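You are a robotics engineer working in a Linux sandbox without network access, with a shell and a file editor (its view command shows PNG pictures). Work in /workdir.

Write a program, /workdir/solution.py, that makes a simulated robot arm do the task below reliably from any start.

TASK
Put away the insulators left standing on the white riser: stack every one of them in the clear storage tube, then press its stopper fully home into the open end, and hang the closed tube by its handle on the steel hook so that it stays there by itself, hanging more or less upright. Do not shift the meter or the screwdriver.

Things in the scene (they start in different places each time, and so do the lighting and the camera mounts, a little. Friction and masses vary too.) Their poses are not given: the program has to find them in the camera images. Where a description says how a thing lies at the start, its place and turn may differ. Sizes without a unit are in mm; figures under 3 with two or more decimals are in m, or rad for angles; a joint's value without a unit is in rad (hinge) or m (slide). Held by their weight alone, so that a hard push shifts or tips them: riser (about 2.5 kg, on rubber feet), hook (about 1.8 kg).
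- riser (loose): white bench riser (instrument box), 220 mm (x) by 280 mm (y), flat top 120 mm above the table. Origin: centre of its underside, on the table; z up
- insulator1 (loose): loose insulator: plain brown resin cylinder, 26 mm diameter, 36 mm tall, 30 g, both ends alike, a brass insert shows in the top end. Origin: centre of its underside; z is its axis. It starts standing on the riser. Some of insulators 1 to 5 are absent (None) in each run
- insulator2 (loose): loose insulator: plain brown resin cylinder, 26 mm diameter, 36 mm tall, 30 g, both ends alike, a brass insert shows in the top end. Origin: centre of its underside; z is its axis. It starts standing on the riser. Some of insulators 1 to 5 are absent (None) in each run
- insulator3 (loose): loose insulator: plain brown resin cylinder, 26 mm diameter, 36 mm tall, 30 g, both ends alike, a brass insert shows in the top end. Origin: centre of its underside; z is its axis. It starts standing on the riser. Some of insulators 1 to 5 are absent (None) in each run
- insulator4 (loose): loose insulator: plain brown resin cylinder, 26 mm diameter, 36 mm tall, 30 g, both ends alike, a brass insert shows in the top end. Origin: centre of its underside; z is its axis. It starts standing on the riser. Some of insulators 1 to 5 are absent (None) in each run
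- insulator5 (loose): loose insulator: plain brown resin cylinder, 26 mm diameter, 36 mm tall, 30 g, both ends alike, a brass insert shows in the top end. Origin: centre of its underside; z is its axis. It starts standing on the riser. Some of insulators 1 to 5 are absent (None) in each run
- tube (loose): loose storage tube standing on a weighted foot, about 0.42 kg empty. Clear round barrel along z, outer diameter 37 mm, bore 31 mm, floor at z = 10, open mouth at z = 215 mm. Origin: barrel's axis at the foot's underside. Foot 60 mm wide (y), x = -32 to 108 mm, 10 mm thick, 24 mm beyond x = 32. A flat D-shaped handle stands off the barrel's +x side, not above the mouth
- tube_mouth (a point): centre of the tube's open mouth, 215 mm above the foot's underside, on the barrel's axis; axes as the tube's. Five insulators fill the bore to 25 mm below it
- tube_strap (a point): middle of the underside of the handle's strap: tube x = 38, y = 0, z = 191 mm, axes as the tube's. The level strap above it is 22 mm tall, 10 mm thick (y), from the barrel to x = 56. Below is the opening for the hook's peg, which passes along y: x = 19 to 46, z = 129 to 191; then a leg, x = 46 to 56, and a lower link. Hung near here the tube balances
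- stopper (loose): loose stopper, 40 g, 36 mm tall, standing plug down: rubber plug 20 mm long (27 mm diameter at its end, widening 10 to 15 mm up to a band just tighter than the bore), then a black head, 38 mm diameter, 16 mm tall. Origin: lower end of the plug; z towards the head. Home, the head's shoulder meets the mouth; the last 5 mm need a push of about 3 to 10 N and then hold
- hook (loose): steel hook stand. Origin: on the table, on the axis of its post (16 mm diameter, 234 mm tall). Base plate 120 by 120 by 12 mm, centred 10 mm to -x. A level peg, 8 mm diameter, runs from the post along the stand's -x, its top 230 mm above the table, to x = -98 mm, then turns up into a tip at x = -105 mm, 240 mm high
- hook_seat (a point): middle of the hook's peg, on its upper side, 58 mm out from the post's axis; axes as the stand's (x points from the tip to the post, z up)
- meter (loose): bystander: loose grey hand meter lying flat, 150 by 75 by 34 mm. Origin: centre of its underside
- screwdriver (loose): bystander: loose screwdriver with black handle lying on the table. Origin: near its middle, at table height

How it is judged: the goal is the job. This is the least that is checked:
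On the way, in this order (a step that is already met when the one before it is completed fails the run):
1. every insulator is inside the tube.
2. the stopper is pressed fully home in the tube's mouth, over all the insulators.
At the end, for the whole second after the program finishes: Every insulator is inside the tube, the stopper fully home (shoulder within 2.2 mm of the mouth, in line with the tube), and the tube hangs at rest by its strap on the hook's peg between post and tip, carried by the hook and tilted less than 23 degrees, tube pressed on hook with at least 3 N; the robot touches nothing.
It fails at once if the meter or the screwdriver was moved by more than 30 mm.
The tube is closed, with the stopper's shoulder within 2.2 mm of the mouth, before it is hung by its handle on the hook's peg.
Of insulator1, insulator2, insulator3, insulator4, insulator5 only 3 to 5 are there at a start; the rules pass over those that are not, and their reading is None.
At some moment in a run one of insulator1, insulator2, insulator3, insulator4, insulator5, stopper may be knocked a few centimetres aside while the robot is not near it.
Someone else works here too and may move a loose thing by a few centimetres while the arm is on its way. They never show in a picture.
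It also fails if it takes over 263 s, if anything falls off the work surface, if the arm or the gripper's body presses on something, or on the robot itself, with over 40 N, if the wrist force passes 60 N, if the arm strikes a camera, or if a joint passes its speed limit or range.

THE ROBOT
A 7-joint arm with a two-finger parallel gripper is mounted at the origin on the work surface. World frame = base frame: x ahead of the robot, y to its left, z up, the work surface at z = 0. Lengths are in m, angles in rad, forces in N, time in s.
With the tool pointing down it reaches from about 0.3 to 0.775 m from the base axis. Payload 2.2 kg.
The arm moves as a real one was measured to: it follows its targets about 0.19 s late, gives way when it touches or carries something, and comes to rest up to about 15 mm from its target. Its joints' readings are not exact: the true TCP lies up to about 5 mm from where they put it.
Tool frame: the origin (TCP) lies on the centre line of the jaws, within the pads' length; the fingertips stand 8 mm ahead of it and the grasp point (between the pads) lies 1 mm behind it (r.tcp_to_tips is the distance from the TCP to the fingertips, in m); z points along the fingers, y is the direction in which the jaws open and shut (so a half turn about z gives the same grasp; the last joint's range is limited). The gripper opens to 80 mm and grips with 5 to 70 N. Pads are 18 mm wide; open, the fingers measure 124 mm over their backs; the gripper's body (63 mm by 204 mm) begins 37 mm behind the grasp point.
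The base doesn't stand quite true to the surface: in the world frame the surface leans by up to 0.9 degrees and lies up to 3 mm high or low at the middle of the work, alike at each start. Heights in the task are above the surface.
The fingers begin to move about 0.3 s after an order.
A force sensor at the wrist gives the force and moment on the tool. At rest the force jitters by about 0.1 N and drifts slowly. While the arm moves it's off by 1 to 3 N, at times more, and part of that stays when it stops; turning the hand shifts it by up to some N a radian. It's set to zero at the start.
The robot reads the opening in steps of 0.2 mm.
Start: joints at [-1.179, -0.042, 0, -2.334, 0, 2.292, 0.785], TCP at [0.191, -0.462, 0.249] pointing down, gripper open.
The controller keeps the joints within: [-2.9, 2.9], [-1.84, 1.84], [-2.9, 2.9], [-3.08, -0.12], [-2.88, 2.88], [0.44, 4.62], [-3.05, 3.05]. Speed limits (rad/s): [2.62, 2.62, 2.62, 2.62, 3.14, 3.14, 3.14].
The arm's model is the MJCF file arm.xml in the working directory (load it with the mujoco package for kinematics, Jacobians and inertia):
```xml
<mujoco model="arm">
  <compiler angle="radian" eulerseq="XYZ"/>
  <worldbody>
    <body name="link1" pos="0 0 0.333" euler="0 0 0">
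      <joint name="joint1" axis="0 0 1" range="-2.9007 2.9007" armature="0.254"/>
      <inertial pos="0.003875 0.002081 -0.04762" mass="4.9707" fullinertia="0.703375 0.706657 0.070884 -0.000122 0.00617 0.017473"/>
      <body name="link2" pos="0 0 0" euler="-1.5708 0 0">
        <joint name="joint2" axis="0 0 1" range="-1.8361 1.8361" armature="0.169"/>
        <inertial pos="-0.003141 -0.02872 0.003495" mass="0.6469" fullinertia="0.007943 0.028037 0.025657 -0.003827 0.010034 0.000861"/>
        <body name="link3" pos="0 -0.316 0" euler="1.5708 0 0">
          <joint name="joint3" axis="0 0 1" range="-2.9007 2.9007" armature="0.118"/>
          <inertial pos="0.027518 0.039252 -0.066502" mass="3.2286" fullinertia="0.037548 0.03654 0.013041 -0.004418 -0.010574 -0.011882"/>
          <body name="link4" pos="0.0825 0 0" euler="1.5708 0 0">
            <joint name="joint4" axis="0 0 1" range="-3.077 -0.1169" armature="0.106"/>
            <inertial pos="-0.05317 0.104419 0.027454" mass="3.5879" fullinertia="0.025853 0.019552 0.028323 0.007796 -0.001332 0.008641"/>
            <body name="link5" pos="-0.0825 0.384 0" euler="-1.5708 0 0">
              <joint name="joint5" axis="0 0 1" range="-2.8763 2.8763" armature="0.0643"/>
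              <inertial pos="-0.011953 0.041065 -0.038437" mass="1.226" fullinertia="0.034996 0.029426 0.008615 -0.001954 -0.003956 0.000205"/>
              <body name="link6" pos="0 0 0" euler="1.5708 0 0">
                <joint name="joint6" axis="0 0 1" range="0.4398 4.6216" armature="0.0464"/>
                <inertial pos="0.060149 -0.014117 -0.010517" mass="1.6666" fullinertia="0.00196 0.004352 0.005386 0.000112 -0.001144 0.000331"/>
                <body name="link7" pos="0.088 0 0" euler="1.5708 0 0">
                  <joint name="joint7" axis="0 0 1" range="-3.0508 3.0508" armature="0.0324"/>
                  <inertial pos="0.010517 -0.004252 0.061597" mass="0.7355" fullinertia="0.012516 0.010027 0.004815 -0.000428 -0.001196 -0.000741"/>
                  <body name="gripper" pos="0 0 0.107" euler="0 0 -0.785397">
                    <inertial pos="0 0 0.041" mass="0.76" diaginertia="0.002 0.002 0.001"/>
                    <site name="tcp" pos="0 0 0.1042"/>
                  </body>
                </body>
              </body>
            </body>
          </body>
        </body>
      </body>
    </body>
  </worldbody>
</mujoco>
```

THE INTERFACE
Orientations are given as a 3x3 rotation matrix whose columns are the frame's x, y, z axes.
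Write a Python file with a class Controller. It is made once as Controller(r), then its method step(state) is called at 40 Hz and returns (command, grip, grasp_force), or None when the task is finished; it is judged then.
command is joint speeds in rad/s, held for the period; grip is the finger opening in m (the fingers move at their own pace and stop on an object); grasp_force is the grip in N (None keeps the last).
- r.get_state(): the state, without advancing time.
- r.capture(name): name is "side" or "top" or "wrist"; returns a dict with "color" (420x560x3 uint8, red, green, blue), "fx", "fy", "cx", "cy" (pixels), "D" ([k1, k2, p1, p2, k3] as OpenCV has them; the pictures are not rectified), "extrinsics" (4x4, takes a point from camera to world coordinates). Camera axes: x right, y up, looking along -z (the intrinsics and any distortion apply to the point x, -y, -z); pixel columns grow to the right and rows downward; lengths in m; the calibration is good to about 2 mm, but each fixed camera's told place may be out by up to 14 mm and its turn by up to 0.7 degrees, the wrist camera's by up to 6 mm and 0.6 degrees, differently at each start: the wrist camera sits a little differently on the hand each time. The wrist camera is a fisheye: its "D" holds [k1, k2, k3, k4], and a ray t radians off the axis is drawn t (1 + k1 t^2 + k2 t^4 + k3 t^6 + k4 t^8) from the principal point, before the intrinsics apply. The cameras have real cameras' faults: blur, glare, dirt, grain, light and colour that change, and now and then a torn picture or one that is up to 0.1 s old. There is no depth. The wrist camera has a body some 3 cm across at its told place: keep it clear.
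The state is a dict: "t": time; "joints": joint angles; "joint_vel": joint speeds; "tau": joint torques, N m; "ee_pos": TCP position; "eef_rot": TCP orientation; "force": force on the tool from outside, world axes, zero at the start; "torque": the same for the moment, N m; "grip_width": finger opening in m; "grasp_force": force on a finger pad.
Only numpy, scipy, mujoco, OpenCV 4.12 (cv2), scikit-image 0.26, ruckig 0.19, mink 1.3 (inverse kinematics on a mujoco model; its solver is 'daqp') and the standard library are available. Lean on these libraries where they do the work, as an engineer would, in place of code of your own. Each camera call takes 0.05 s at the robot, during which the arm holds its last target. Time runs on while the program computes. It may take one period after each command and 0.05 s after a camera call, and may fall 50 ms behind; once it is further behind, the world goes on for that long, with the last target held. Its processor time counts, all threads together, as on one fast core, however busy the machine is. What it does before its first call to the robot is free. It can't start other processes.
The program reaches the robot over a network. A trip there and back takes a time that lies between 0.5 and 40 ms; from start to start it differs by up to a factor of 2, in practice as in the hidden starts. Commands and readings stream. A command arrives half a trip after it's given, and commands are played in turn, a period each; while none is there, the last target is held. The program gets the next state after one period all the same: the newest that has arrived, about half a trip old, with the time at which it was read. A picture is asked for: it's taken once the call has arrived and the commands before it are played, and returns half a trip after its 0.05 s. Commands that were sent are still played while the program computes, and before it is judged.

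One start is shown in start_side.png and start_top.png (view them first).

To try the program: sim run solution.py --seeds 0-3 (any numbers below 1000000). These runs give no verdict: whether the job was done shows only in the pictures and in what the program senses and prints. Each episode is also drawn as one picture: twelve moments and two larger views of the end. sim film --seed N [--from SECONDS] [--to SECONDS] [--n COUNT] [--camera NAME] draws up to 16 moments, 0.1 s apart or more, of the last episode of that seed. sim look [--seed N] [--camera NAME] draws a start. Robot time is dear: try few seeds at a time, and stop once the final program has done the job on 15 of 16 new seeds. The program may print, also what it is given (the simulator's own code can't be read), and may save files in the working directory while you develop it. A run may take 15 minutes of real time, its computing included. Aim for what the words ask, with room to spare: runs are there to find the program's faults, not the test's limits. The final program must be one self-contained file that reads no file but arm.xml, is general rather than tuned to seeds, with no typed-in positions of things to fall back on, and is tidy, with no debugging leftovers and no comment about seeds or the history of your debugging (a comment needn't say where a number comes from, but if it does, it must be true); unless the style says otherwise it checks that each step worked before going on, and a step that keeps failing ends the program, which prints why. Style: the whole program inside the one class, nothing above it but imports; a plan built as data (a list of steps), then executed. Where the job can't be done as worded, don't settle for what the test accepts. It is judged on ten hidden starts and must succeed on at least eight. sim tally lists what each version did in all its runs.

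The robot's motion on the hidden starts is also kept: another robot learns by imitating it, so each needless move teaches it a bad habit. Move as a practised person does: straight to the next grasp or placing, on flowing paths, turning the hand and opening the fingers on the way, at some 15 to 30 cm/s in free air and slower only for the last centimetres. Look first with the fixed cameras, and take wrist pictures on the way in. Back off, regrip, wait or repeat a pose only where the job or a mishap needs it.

View /workdir/start_side.png

View /workdir/start_top.png

```bash
cd /workdir; ls -la; sim --help; sim run --help; sim look --help; sim film --help; nproc; python -V
```

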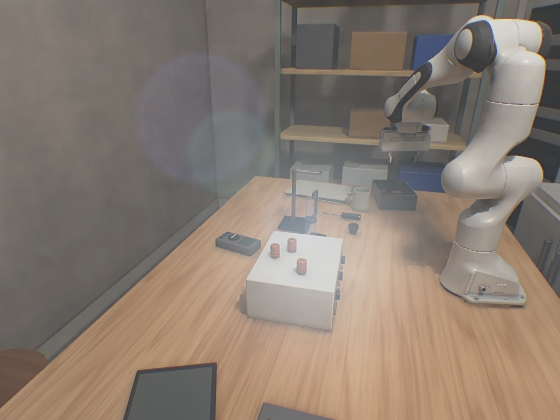

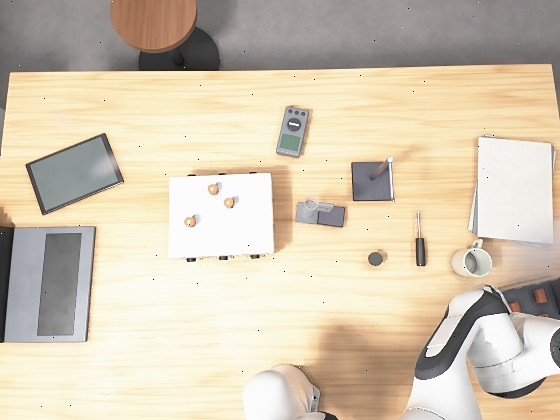

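```text
total 492
drwxr-xr-x  3 agent agent   4096 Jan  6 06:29 .
drwxr-xr-x 23 root  root    4096 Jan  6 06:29 ..
-rw-r--r--  1 agent agent   2539 Jan  1  1970 arm.xml
drwxr-xr-x  2 agent agent   4096 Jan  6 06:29 pics
-rw-r--r--  1 agent agent 272454 Jan  1  1970 start_side.png
-rw-r--r--  1 agent agent 209826 Jan  1  1970 start_top.png
usage: sim [-h] {run,look,film,tally} ...

positional arguments:
  {run,look,film,tally}

options:
  -h, --help            show this help message and exit
usage: sim run [-h] [--seeds SEEDS] [--film] program

positional arguments:
  program

options:
  -h, --help     show this help message and exit
  --seeds SEEDS
  --film
usage: sim look [-h] [--seed SEED] [--camera CAMERA]

options:
  -h, --help       show this help message and exit
  --seed SEED
  --camera CAMERA
usage: sim film [-h] [--seed SEED] [--from START] [--to STOP] [--n N]
                [--camera CAMERA]

options:
  -h, --help       show this help message and exit
  --seed SEED
  --from START
  --to STOP
  --n N
  --camera CAMERA
4
Python 3.13.15
```

```bash
cd /workdir; mkdir -p dev; cat > dev/probe.py <<'E'
import numpy as np, pickle, time, os
class Controller:
    def __init__(s,r):
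        s.r=r
        print([a for a in dir(r) if not a.startswith('_')])
        st=r.get_state(); print(st)
        d={n:[r.capture(n) for i in range(3)] for n in ('side','top','wrist')}
        for n in d: print(n,{k:v for k,v in d[n][0].items() if k!='color'})
        i=0
        while os.path.exists(f'dev/probe{i}.pkl'): i+=1
        pickle.dump((st,d),open(f'dev/probe{i}.pkl','wb'))
    def step(s,st): return None
E
time sim run dev/probe.py --seeds 0-1; ls pics dev; sim tally
```

```text
seed 0: ran (1.92 s)
  peaks (forces smoothed over 0.04 s; joint_speed as a share of its limit): {'wrist_N': 0.07, 'joint_speed': 0.0}
  printed:
    ['IKError', 'capture', 'get_state', 'tcp_to_tips']
    {'t': 0.0, 'joints': array([-1.17910342e+00, -3.96472890e-02,  1.10832940e-04, -2.33542752e+00,
           -4.50609525e-09,  2.29248970e+00,  7.85410674e-01]), 'joint_vel': array([-0.003916  , -0.00126651, -0.00361104,  0.00025961,  0.0017118 ,
            0.00615539,  0.00087775]), 'tau': array([ -0.33295292, -27.1905822 ,  -0.37283645,  21.08373949,
             0.47048178,   2.39868659,   0.04878103]), 'ee_pos': array([ 0.19067946, -0.46151034,  0.24764599]), 'eef_rot': array([[ 3.81841303e-01, -9.24227045e-01, -1.26057237e-03],
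           [-9.24222047e-01, -3.81843384e-01,  3.03950188e-03],
           [-3.29053106e-03,  4.44141990e-06, -9.99994586e-01]]), 'force': array([0., 0., 0.]), 'torque': array([-0.00343764, -0.00222359, -0.00517076]), 'grasp_force': 0.0, 'grip_width': 0.080464}
    side {'fx': 358.79666666666674, 'fy': 358.79666666666674, 'cx': 279.5, 'cy': 209.5, 'D': array([0., 0., 0., 0., 0.]), 'extrinsics': array([[-0.96440635,  0.11605623, -0.23759492,  0.30181421],
           [-0.26425577, -0.39090078,  0.88168332,  1.00234556],
           [ 0.0094488 ,  0.91308682,  0.40765572,  0.60423672],
           [ 0.        ,  0.        ,  0.        ,  1.        ]])}
    top {'fx': 430.5, 'fy': 430.5, 'cx': 279.58750000000003, 'cy': 182.8125, 'D': array([ 0.16, -0.22,  0.  ,  0.  ,  0.  ]), 'extrinsics': array([[-0.02955663,  0.9707297 , -0.23834902,  0.30372503],
           [-0.99955367, -0.02974017,  0.00282681, -0.01084137],
           [-0.00434447,  0.23832619,  0.97117545,  1.26083527],
           [ 0.        ,  0.        ,  0.        ,  1.        ]])}
    wrist {'fx': 133.4375, 'fy': 133.17499999999998, 'cx': 280.375, 'cy': 207.44375, 'D': array([ 0.1013, -0.0175,  0.    ,  0.    ]), 'extrinsics': array([[-9.23678789e-01,  3.62615212e-01,  1.23805096e-01,
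             2.05324654e-01],
           [-3.83167628e-01, -8.73922952e-01, -2.99067287e-01,
            -5.30754451e-01],
           [-2.50232947e-04, -3.23680215e-01,  9.46166505e-01,
             3.30634896e-01],
           [ 0.00000000e+00,  0.00000000e+00,  0.00000000e+00,
             1.00000000e+00]])}
seed 1: ran (1.9 s)
  peaks (forces smoothed over 0.04 s; joint_speed as a share of its limit): {'wrist_N': 0.07, 'joint_speed': 0.0}
  printed:
    ['IKError', 'capture', 'get_state', 'tcp_to_tips']
    {'t': 0.0, 'joints': array([-1.17909665e+00, -3.96410859e-02,  1.01393398e-04, -2.33543426e+00,
            1.90756610e-06,  2.29250760e+00,  7.85397295e-01]), 'joint_vel': array([-0.0033542 ,  0.00016026,  0.00371871,  0.00358318,  0.00219405,
            0.00323922,  0.00197842]), 'tau': array([ -0.33155228, -27.1801601 ,  -0.36782616,  21.09614583,
             0.47976566,   2.40268941,   0.04861784]), 'ee_pos': array([ 0.19067864, -0.46151125,  0.24764156]), 'eef_rot': array([[ 3.81850046e-01, -9.24223437e-01, -1.25699622e-03],
           [-9.24218452e-01, -3.81852115e-01,  3.03560962e-03],
           [-3.28556822e-03,  2.59142343e-06, -9.99994603e-01]]), 'force': array([0., 0., 0.]), 'torque': array([ 0.00510256, -0.01167441,  0.00345399]), 'grasp_force': 0.0, 'grip_width': 0.080464}
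    side {'fx': 358.79666666666674, 'fy': 358.79666666666674, 'cx': 279.5, 'cy': 209.5, 'D': array([0., 0., 0., 0., 0.]), 'extrinsics': array([[-0.97015139,  0.0725048 , -0.23140731,  0.30140555],
           [-0.24062683, -0.40620457,  0.88153081,  1.01582673],
           [-0.03008349,  0.91090115,  0.41152653,  0.61962663],
           [ 0.        ,  0.        ,  0.        ,  1.        ]])}
    top {'fx': 430.5, 'fy': 430.5, 'cx': 279.58750000000003, 'cy': 182.8125, 'D': array([ 0.16, -0.22,  0.  ,  0.  ,  0.  ]), 'extrinsics': array([[-0.03780161,  0.96840403, -0.24650492,  0.27613719],
           [-0.99914475, -0.04076495, -0.00692746,  0.0027358 ],
           [-0.01675734,  0.24603223,  0.96911678,  1.27520214],
           [ 0.        ,  0.        ,  0.        ,  1.        ]])}
    wrist {'fx': 133.4375, 'fy': 133.17499999999998, 'cx': 280.375, 'cy': 207.44375, 'D': array([ 0.1013, -0.0175,  0.    ,  0.    ]), 'extrinsics': array([[-9.23678714e-01,  3.62615432e-01,  1.23805018e-01,
             2.05330412e-01],
           [-3.83167811e-01, -8.73922908e-01, -2.99067181e-01,
            -5.30752771e-01],
           [-2.50333456e-04, -3.23680087e-01,  9.46166549e-01,
             3.30634694e-01],
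           [ 0.00000000e+00,  0.00000000e+00,  0.00000000e+00,
             1.00000000e+00]])}
2 run
dev:
probe.py
probe0.pkl
probe1.pkl

pics:
version 1, dev/probe.py: 2 runs, on seeds 0-1; peak wrist force 0 N, highest fall 0 mm
The program as it stands hasn't run.

real	0m34.188s
user	0m0.044s
sys	0m0.021s
```

```bash
cd /workdir; time sim look --seed 2; sim look --seed 3 --camera top; sim look --seed 3 --camera wrist; ls pics; cat > dev/v.py <<'E'
import pickle,cv2,numpy as np
for i in (0,1):
    st,d=pickle.load(open(f'dev/probe{i}.pkl','rb'))
    t=d['top'][0]['color'][90:300,150:450]; s=d['side'][0]['color'][130:340,170:470]
    im=np.hstack([t,s]); im=cv2.resize(im,None,fx=3,fy=3,interpolation=cv2.INTER_CUBIC)
    cv2.imwrite(f'dev/v{i}.png',im[...,::-1])
    T=np.eye(4);T[:3,:3]=st['eef_rot'];T[:3,3]=st['ee_pos']
    print(np.round(np.linalg.inv(T)@d['wrist'][0]['extrinsics'],4))
cv2.imwrite('dev/w.png',cv2.resize(d['wrist'][0]['color'][...,::-1],None,fx=2,fy=2))
E
python dev/v.py
```

View /workdir/dev/v0.png

View /workdir/dev/v1.png

View /workdir/dev/w.png

```text
picture: /workdir/pics/look_1.png
picture: /workdir/pics/look_2.png
picture: /workdir/pics/look_3.png
look_1.png
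look_2.png
look_3.png
[[ 1.400e-03  9.472e-01  3.206e-01  6.930e-02]
 [ 1.000e+00 -1.400e-03 -2.000e-04  1.290e-02]
 [ 2.000e-04  3.206e-01 -9.472e-01 -8.320e-02]
 [ 0.000e+00  0.000e+00  0.000e+00  1.000e+00]]
[[ 1.400e-03  9.472e-01  3.206e-01  6.930e-02]
 [ 1.000e+00 -1.400e-03 -2.000e-04  1.290e-02]
 [ 2.000e-04  3.206e-01 -9.472e-01 -8.320e-02]
 [ 0.000e+00  0.000e+00  0.000e+00  1.000e+00]]

real	0m6.831s
user	0m0.041s
sys	0m0.049s
```

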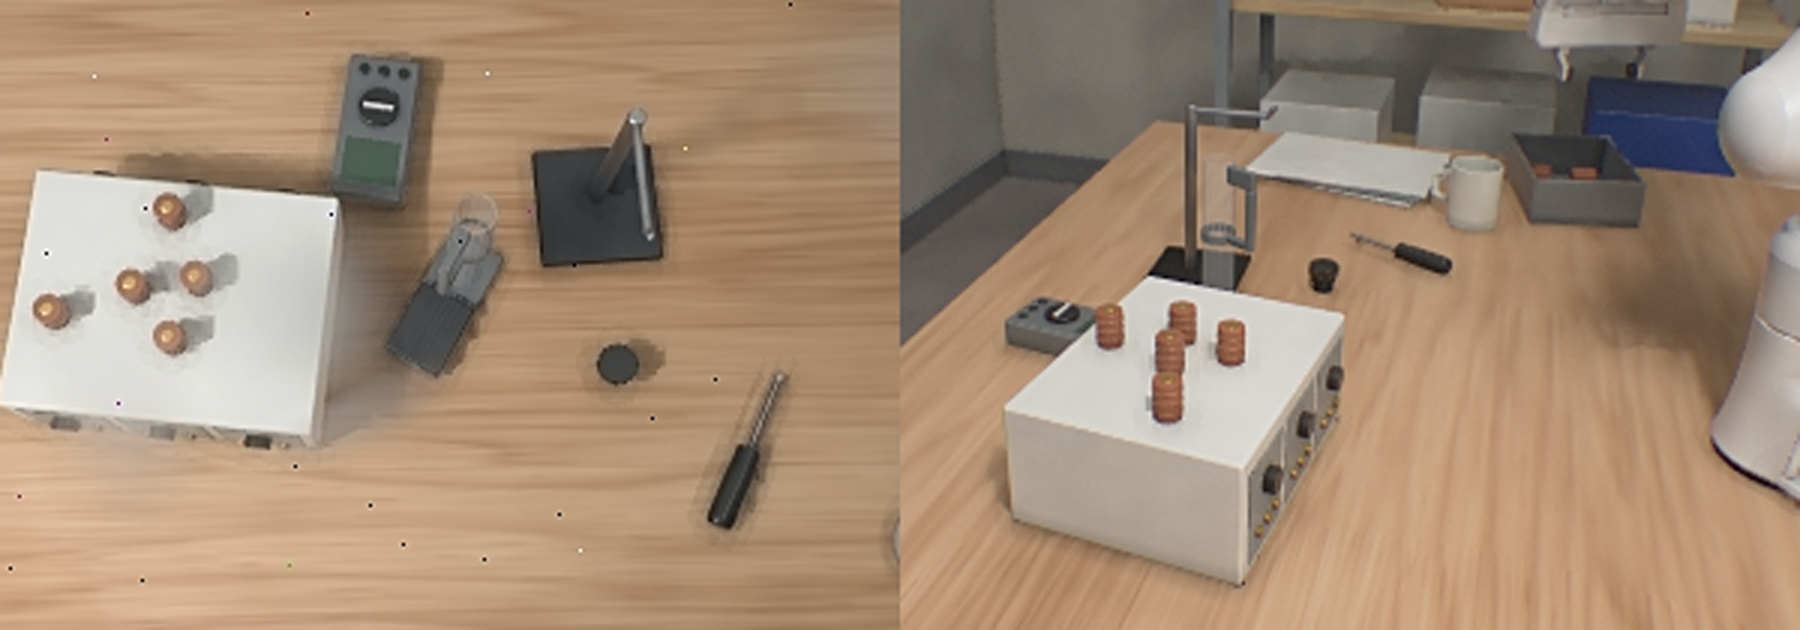

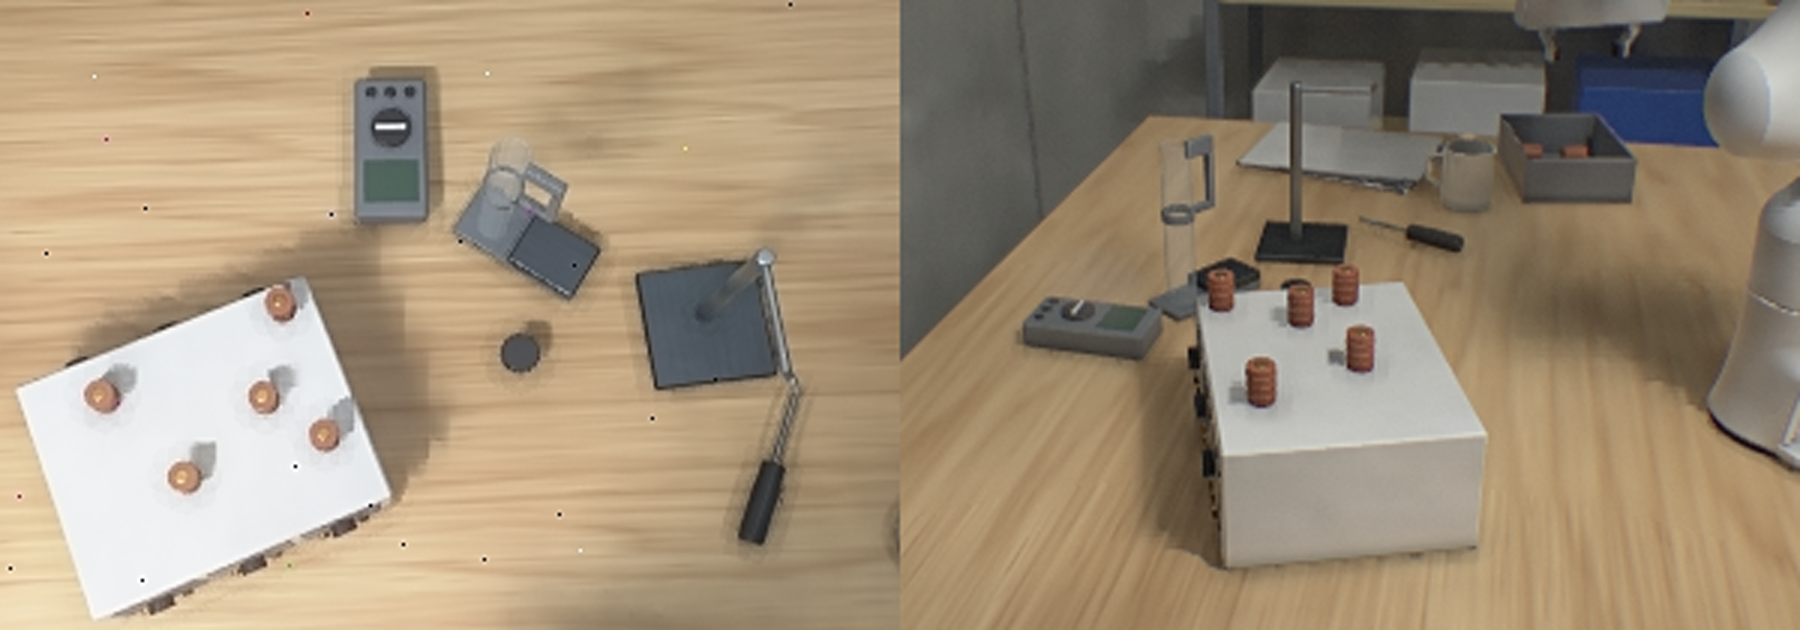

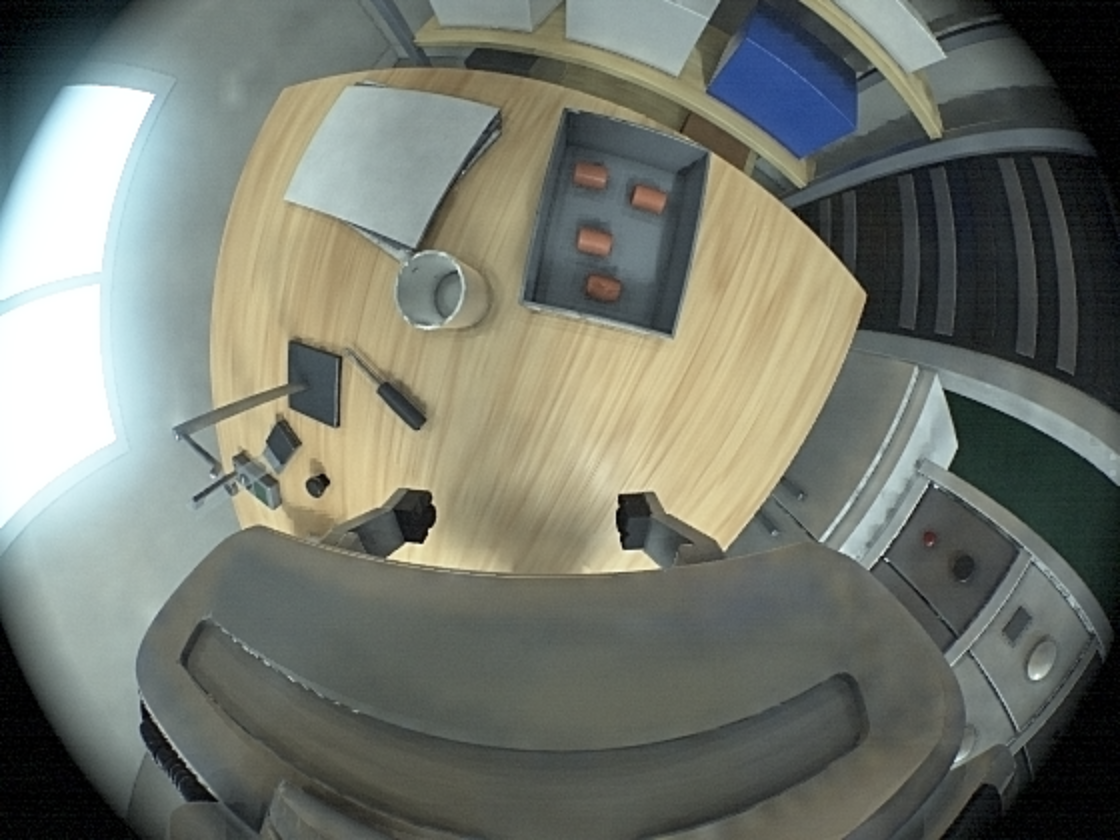

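```bash
cd /workdir; sed -i 's/^        print.*$//; s/; print(st)//; /for n in d: print/d; s/range(3)/range(2)/' dev/probe.py; cat dev/probe.py; time sim run dev/probe.py --seeds 2-13 | tail -3; cat > dev/v.py <<'E'
import pickle,cv2,numpy as np
T=[];S=[]
for i in range(2,14):
    st,d=pickle.load(open(f'dev/probe{i}.pkl','rb'))
    T.append(d['top'][0]['color'][70:320,130:460]); S.append(d['side'][0]['color'][120:340,170:470])
for n,L in (('T',T),('S',S)):
    im=np.vstack([np.hstack(L[k:k+3]) for k in range(0,12,3)])
    cv2.imwrite(f'dev/{n}.png',cv2.resize(im,None,fx=1.8,fy=1.8,interpolation=cv2.INTER_CUBIC)[...,::-1])
E
python dev/v.py
```

View /workdir/dev/T.png

View /workdir/dev/S.png

```text
import numpy as np, pickle, time, os
class Controller:
    def __init__(s,r):
        s.r=r

        st=r.get_state()
        d={n:[r.capture(n) for i in range(2)] for n in ('side','top','wrist')}
        i=0
        while os.path.exists(f'dev/probe{i}.pkl'): i+=1
        pickle.dump((st,d),open(f'dev/probe{i}.pkl','wb'))
    def step(s,st): return None
seed 13: ran (1.71 s)
  peaks (forces smoothed over 0.04 s; joint_speed as a share of its limit): {'wrist_N': 0.07, 'joint_speed': 0.0}
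12 run

real	0m48.235s
user	0m0.042s
sys	0m0.032s
```

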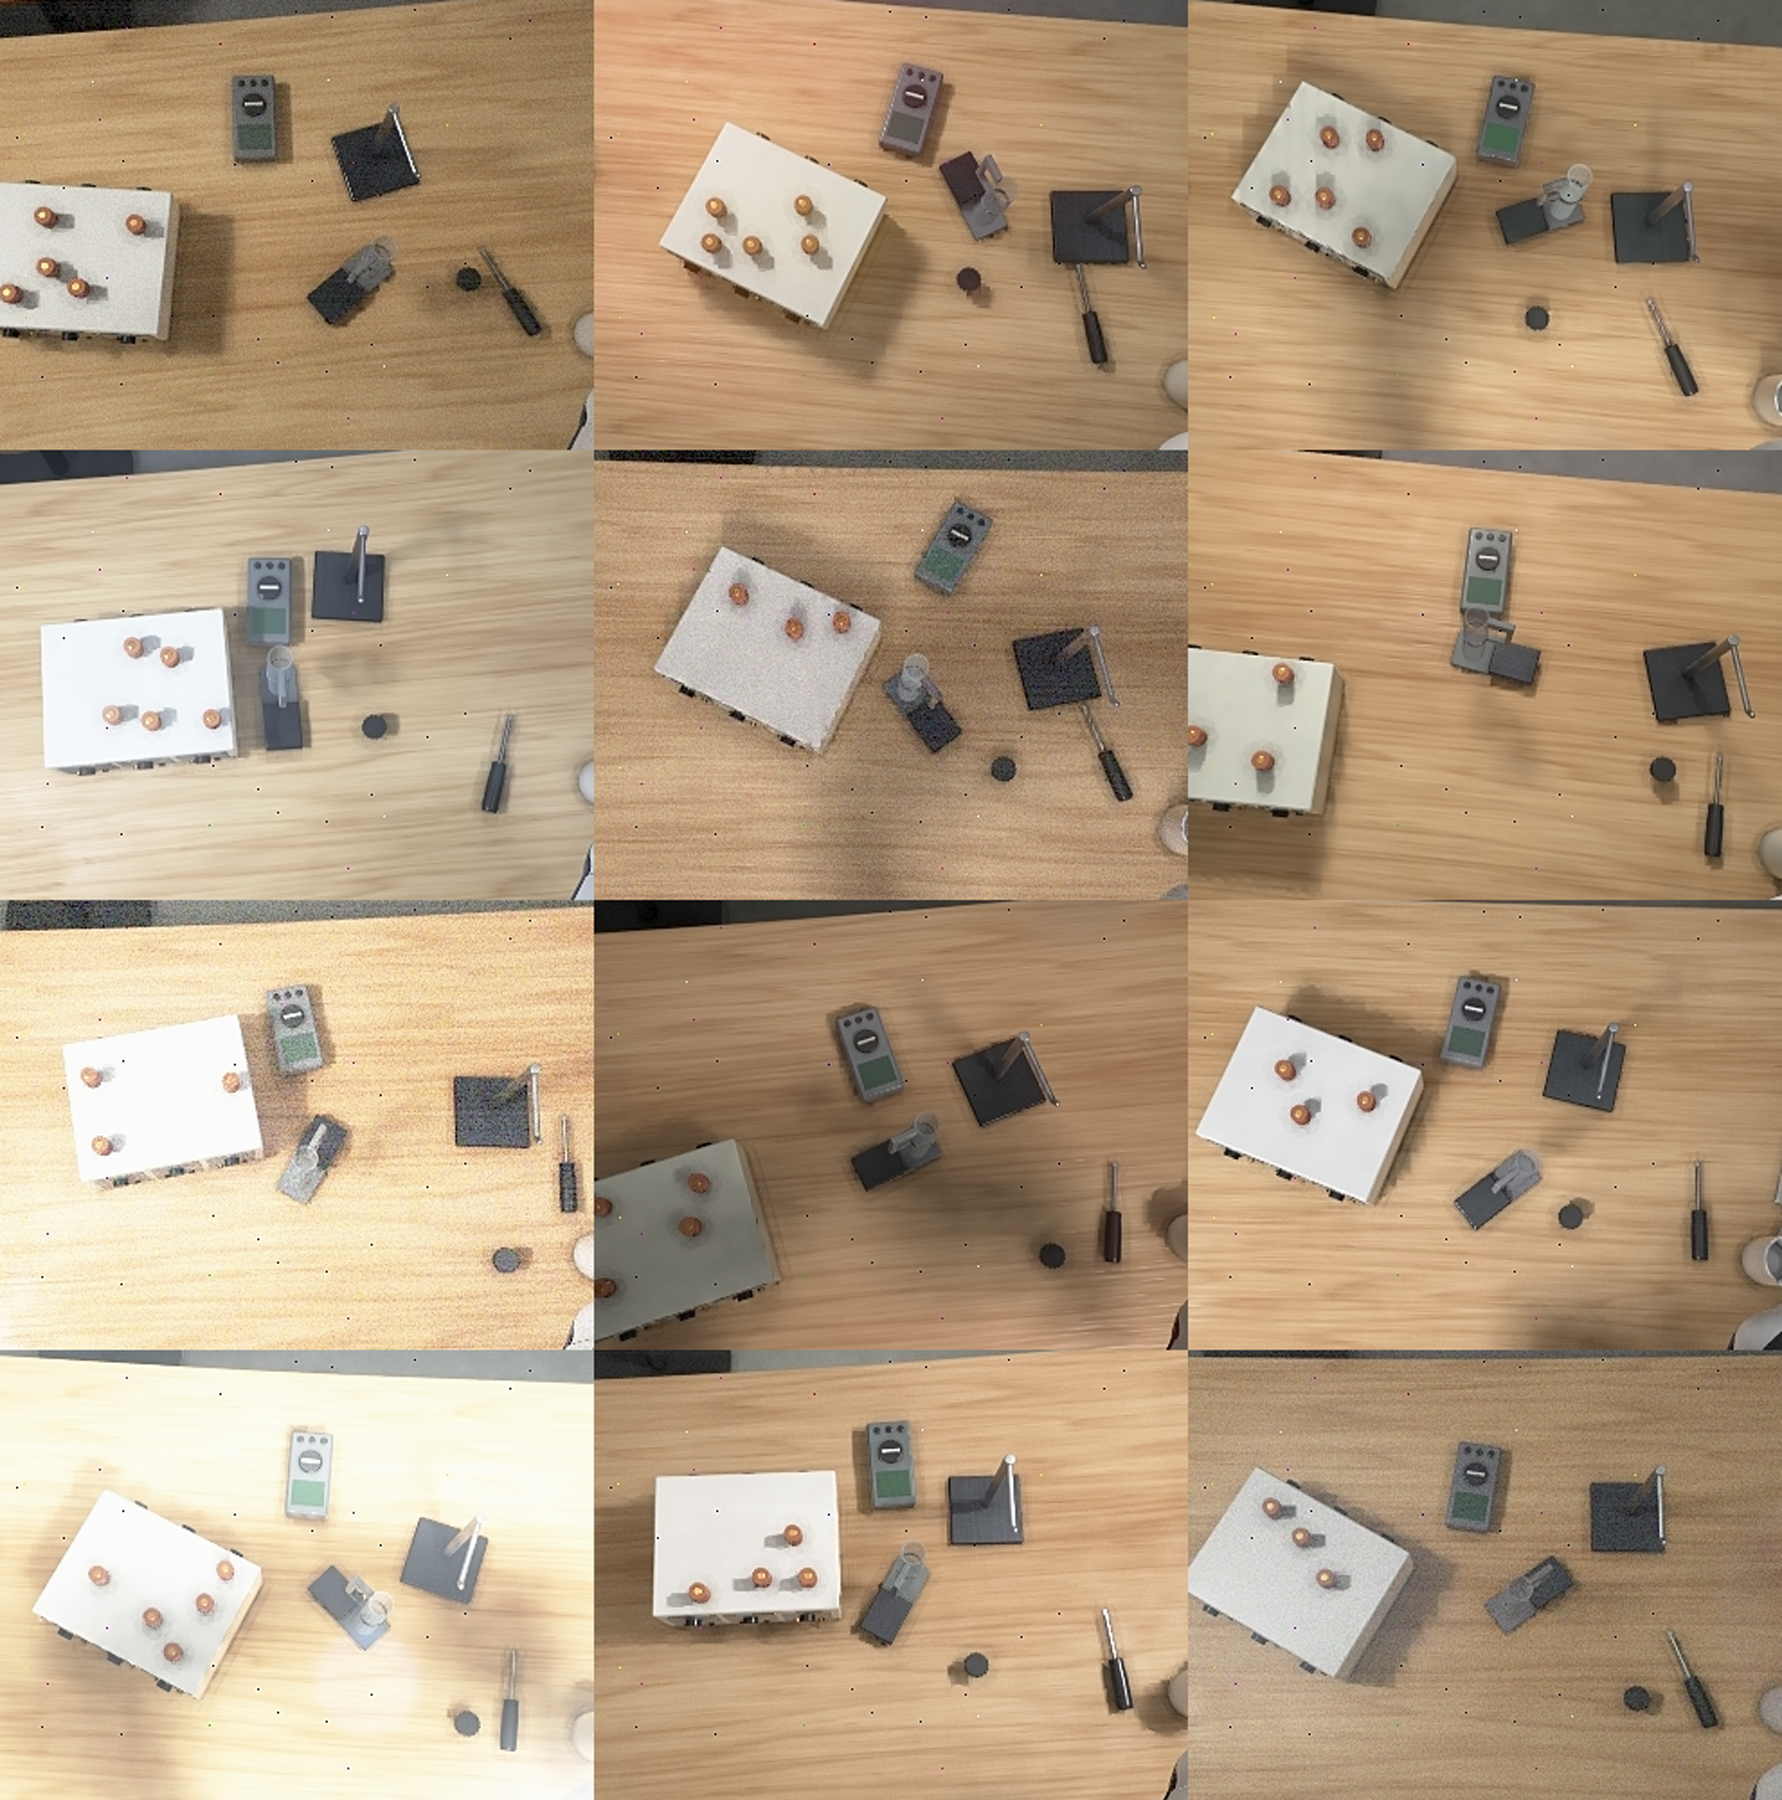

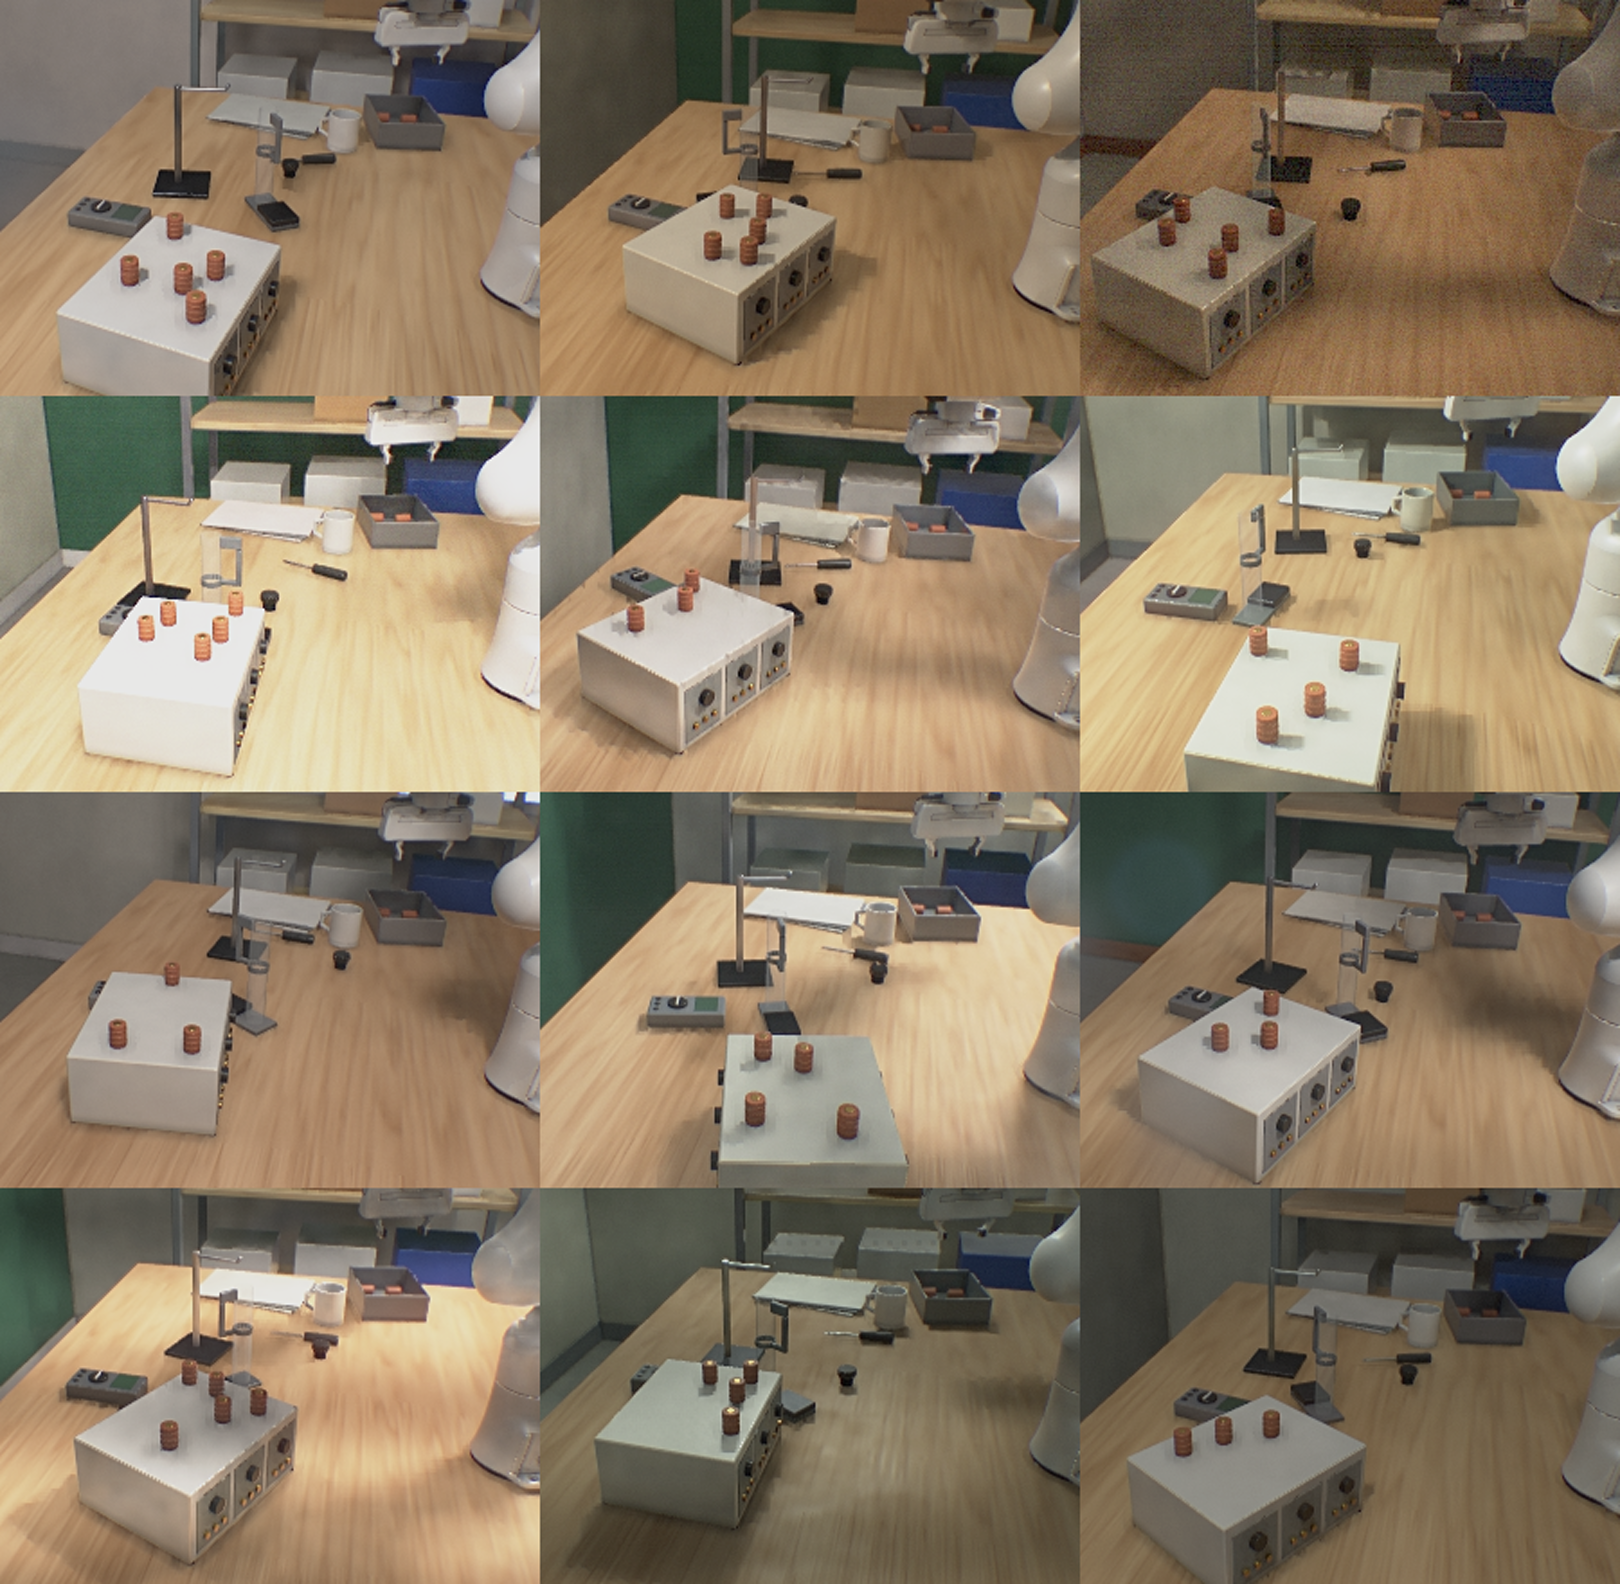

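```bash
cd /workdir; cat > dev/geo.py <<'E'
import numpy as np, cv2, pickle
def project(f,P,T=None):
    T=f['extrinsics'] if T is None else T
    c=(P-T[:3,3])@T[:3,:3]
    x,y,z=c[...,0],-c[...,1],-c[...,2]
    D=f['D']
    if len(D)==4:
        r=np.hypot(x,y)+1e-12; t=np.arctan2(r,z); t2=t*t
        s=t*(1+t2*(D[0]+t2*(D[1]+t2*(D[2]+t2*D[3]))))/r
    else:
        r2=(x*x+y*y)/z**2; s=(1+r2*(D[0]+r2*(D[1]+r2*D[4])))/z
    return np.stack([f['fx']*x*s+f['cx'],f['fy']*y*s+f['cy']],-1)
def ortho(f,img,z,x0,x1,y0,y1,res):
    X,Y=np.meshgrid(np.arange(x0,x1,res),np.arange(y0,y1,res))
    uv=project(f,np.stack([X,Y,np.full_like(X,z)],-1)).astype(np.float32)
    return cv2.remap(img,uv[...,0],uv[...,1],cv2.INTER_LINEAR,borderMode=cv2.BORDER_REPLICATE)
E
cat > dev/v.py <<'E'
from geo import *
L=[]
for i in range(14):
    st,d=pickle.load(open(f'probe{i}.pkl','rb'))
    f=d['top'][0]
    im=cv2.medianBlur(f['color'],3).astype(np.float32)
    o=ortho(f,im,0.02,0.2,0.9,-0.55,0.6,0.003)
    lg=np.log(o+8)
    R=lg[...,0]; C=lg[...,0]-lg[...,2]
    bg=cv2.medianBlur(o.astype(np.uint8),101).astype(np.float32); lb=np.log(bg+8)
    dark=lb[...,0]-R; ch=C/(lb[...,0]-lb[...,2])
    m=np.clip((0.75-ch)/0.3,0,1)*np.clip((dark-0.05)/0.15,0,1)
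    L.append(np.hstack([o,np.dstack([m*255]*3)]))
L.append(L[0]*0);L.append(L[0]*0)
im=np.vstack([np.hstack(L[k:k+4]) for k in range(0,16,4)])
cv2.imwrite('T.png',im[...,::-1])
E
cd dev; python v.py
```

View /workdir/dev/T.png

```text
/workdir/dev/v.py:11: RuntimeWarning: divide by zero encountered in divide
  dark=lb[...,0]-R; ch=C/(lb[...,0]-lb[...,2])
/workdir/dev/v.py:11: RuntimeWarning: invalid value encountered in divide
  dark=lb[...,0]-R; ch=C/(lb[...,0]-lb[...,2])
[ WARN:0@9.476] global loadsave.cpp:1063 imwrite_ Unsupported depth image for selected encoder is fallbacked to CV_8U.
```

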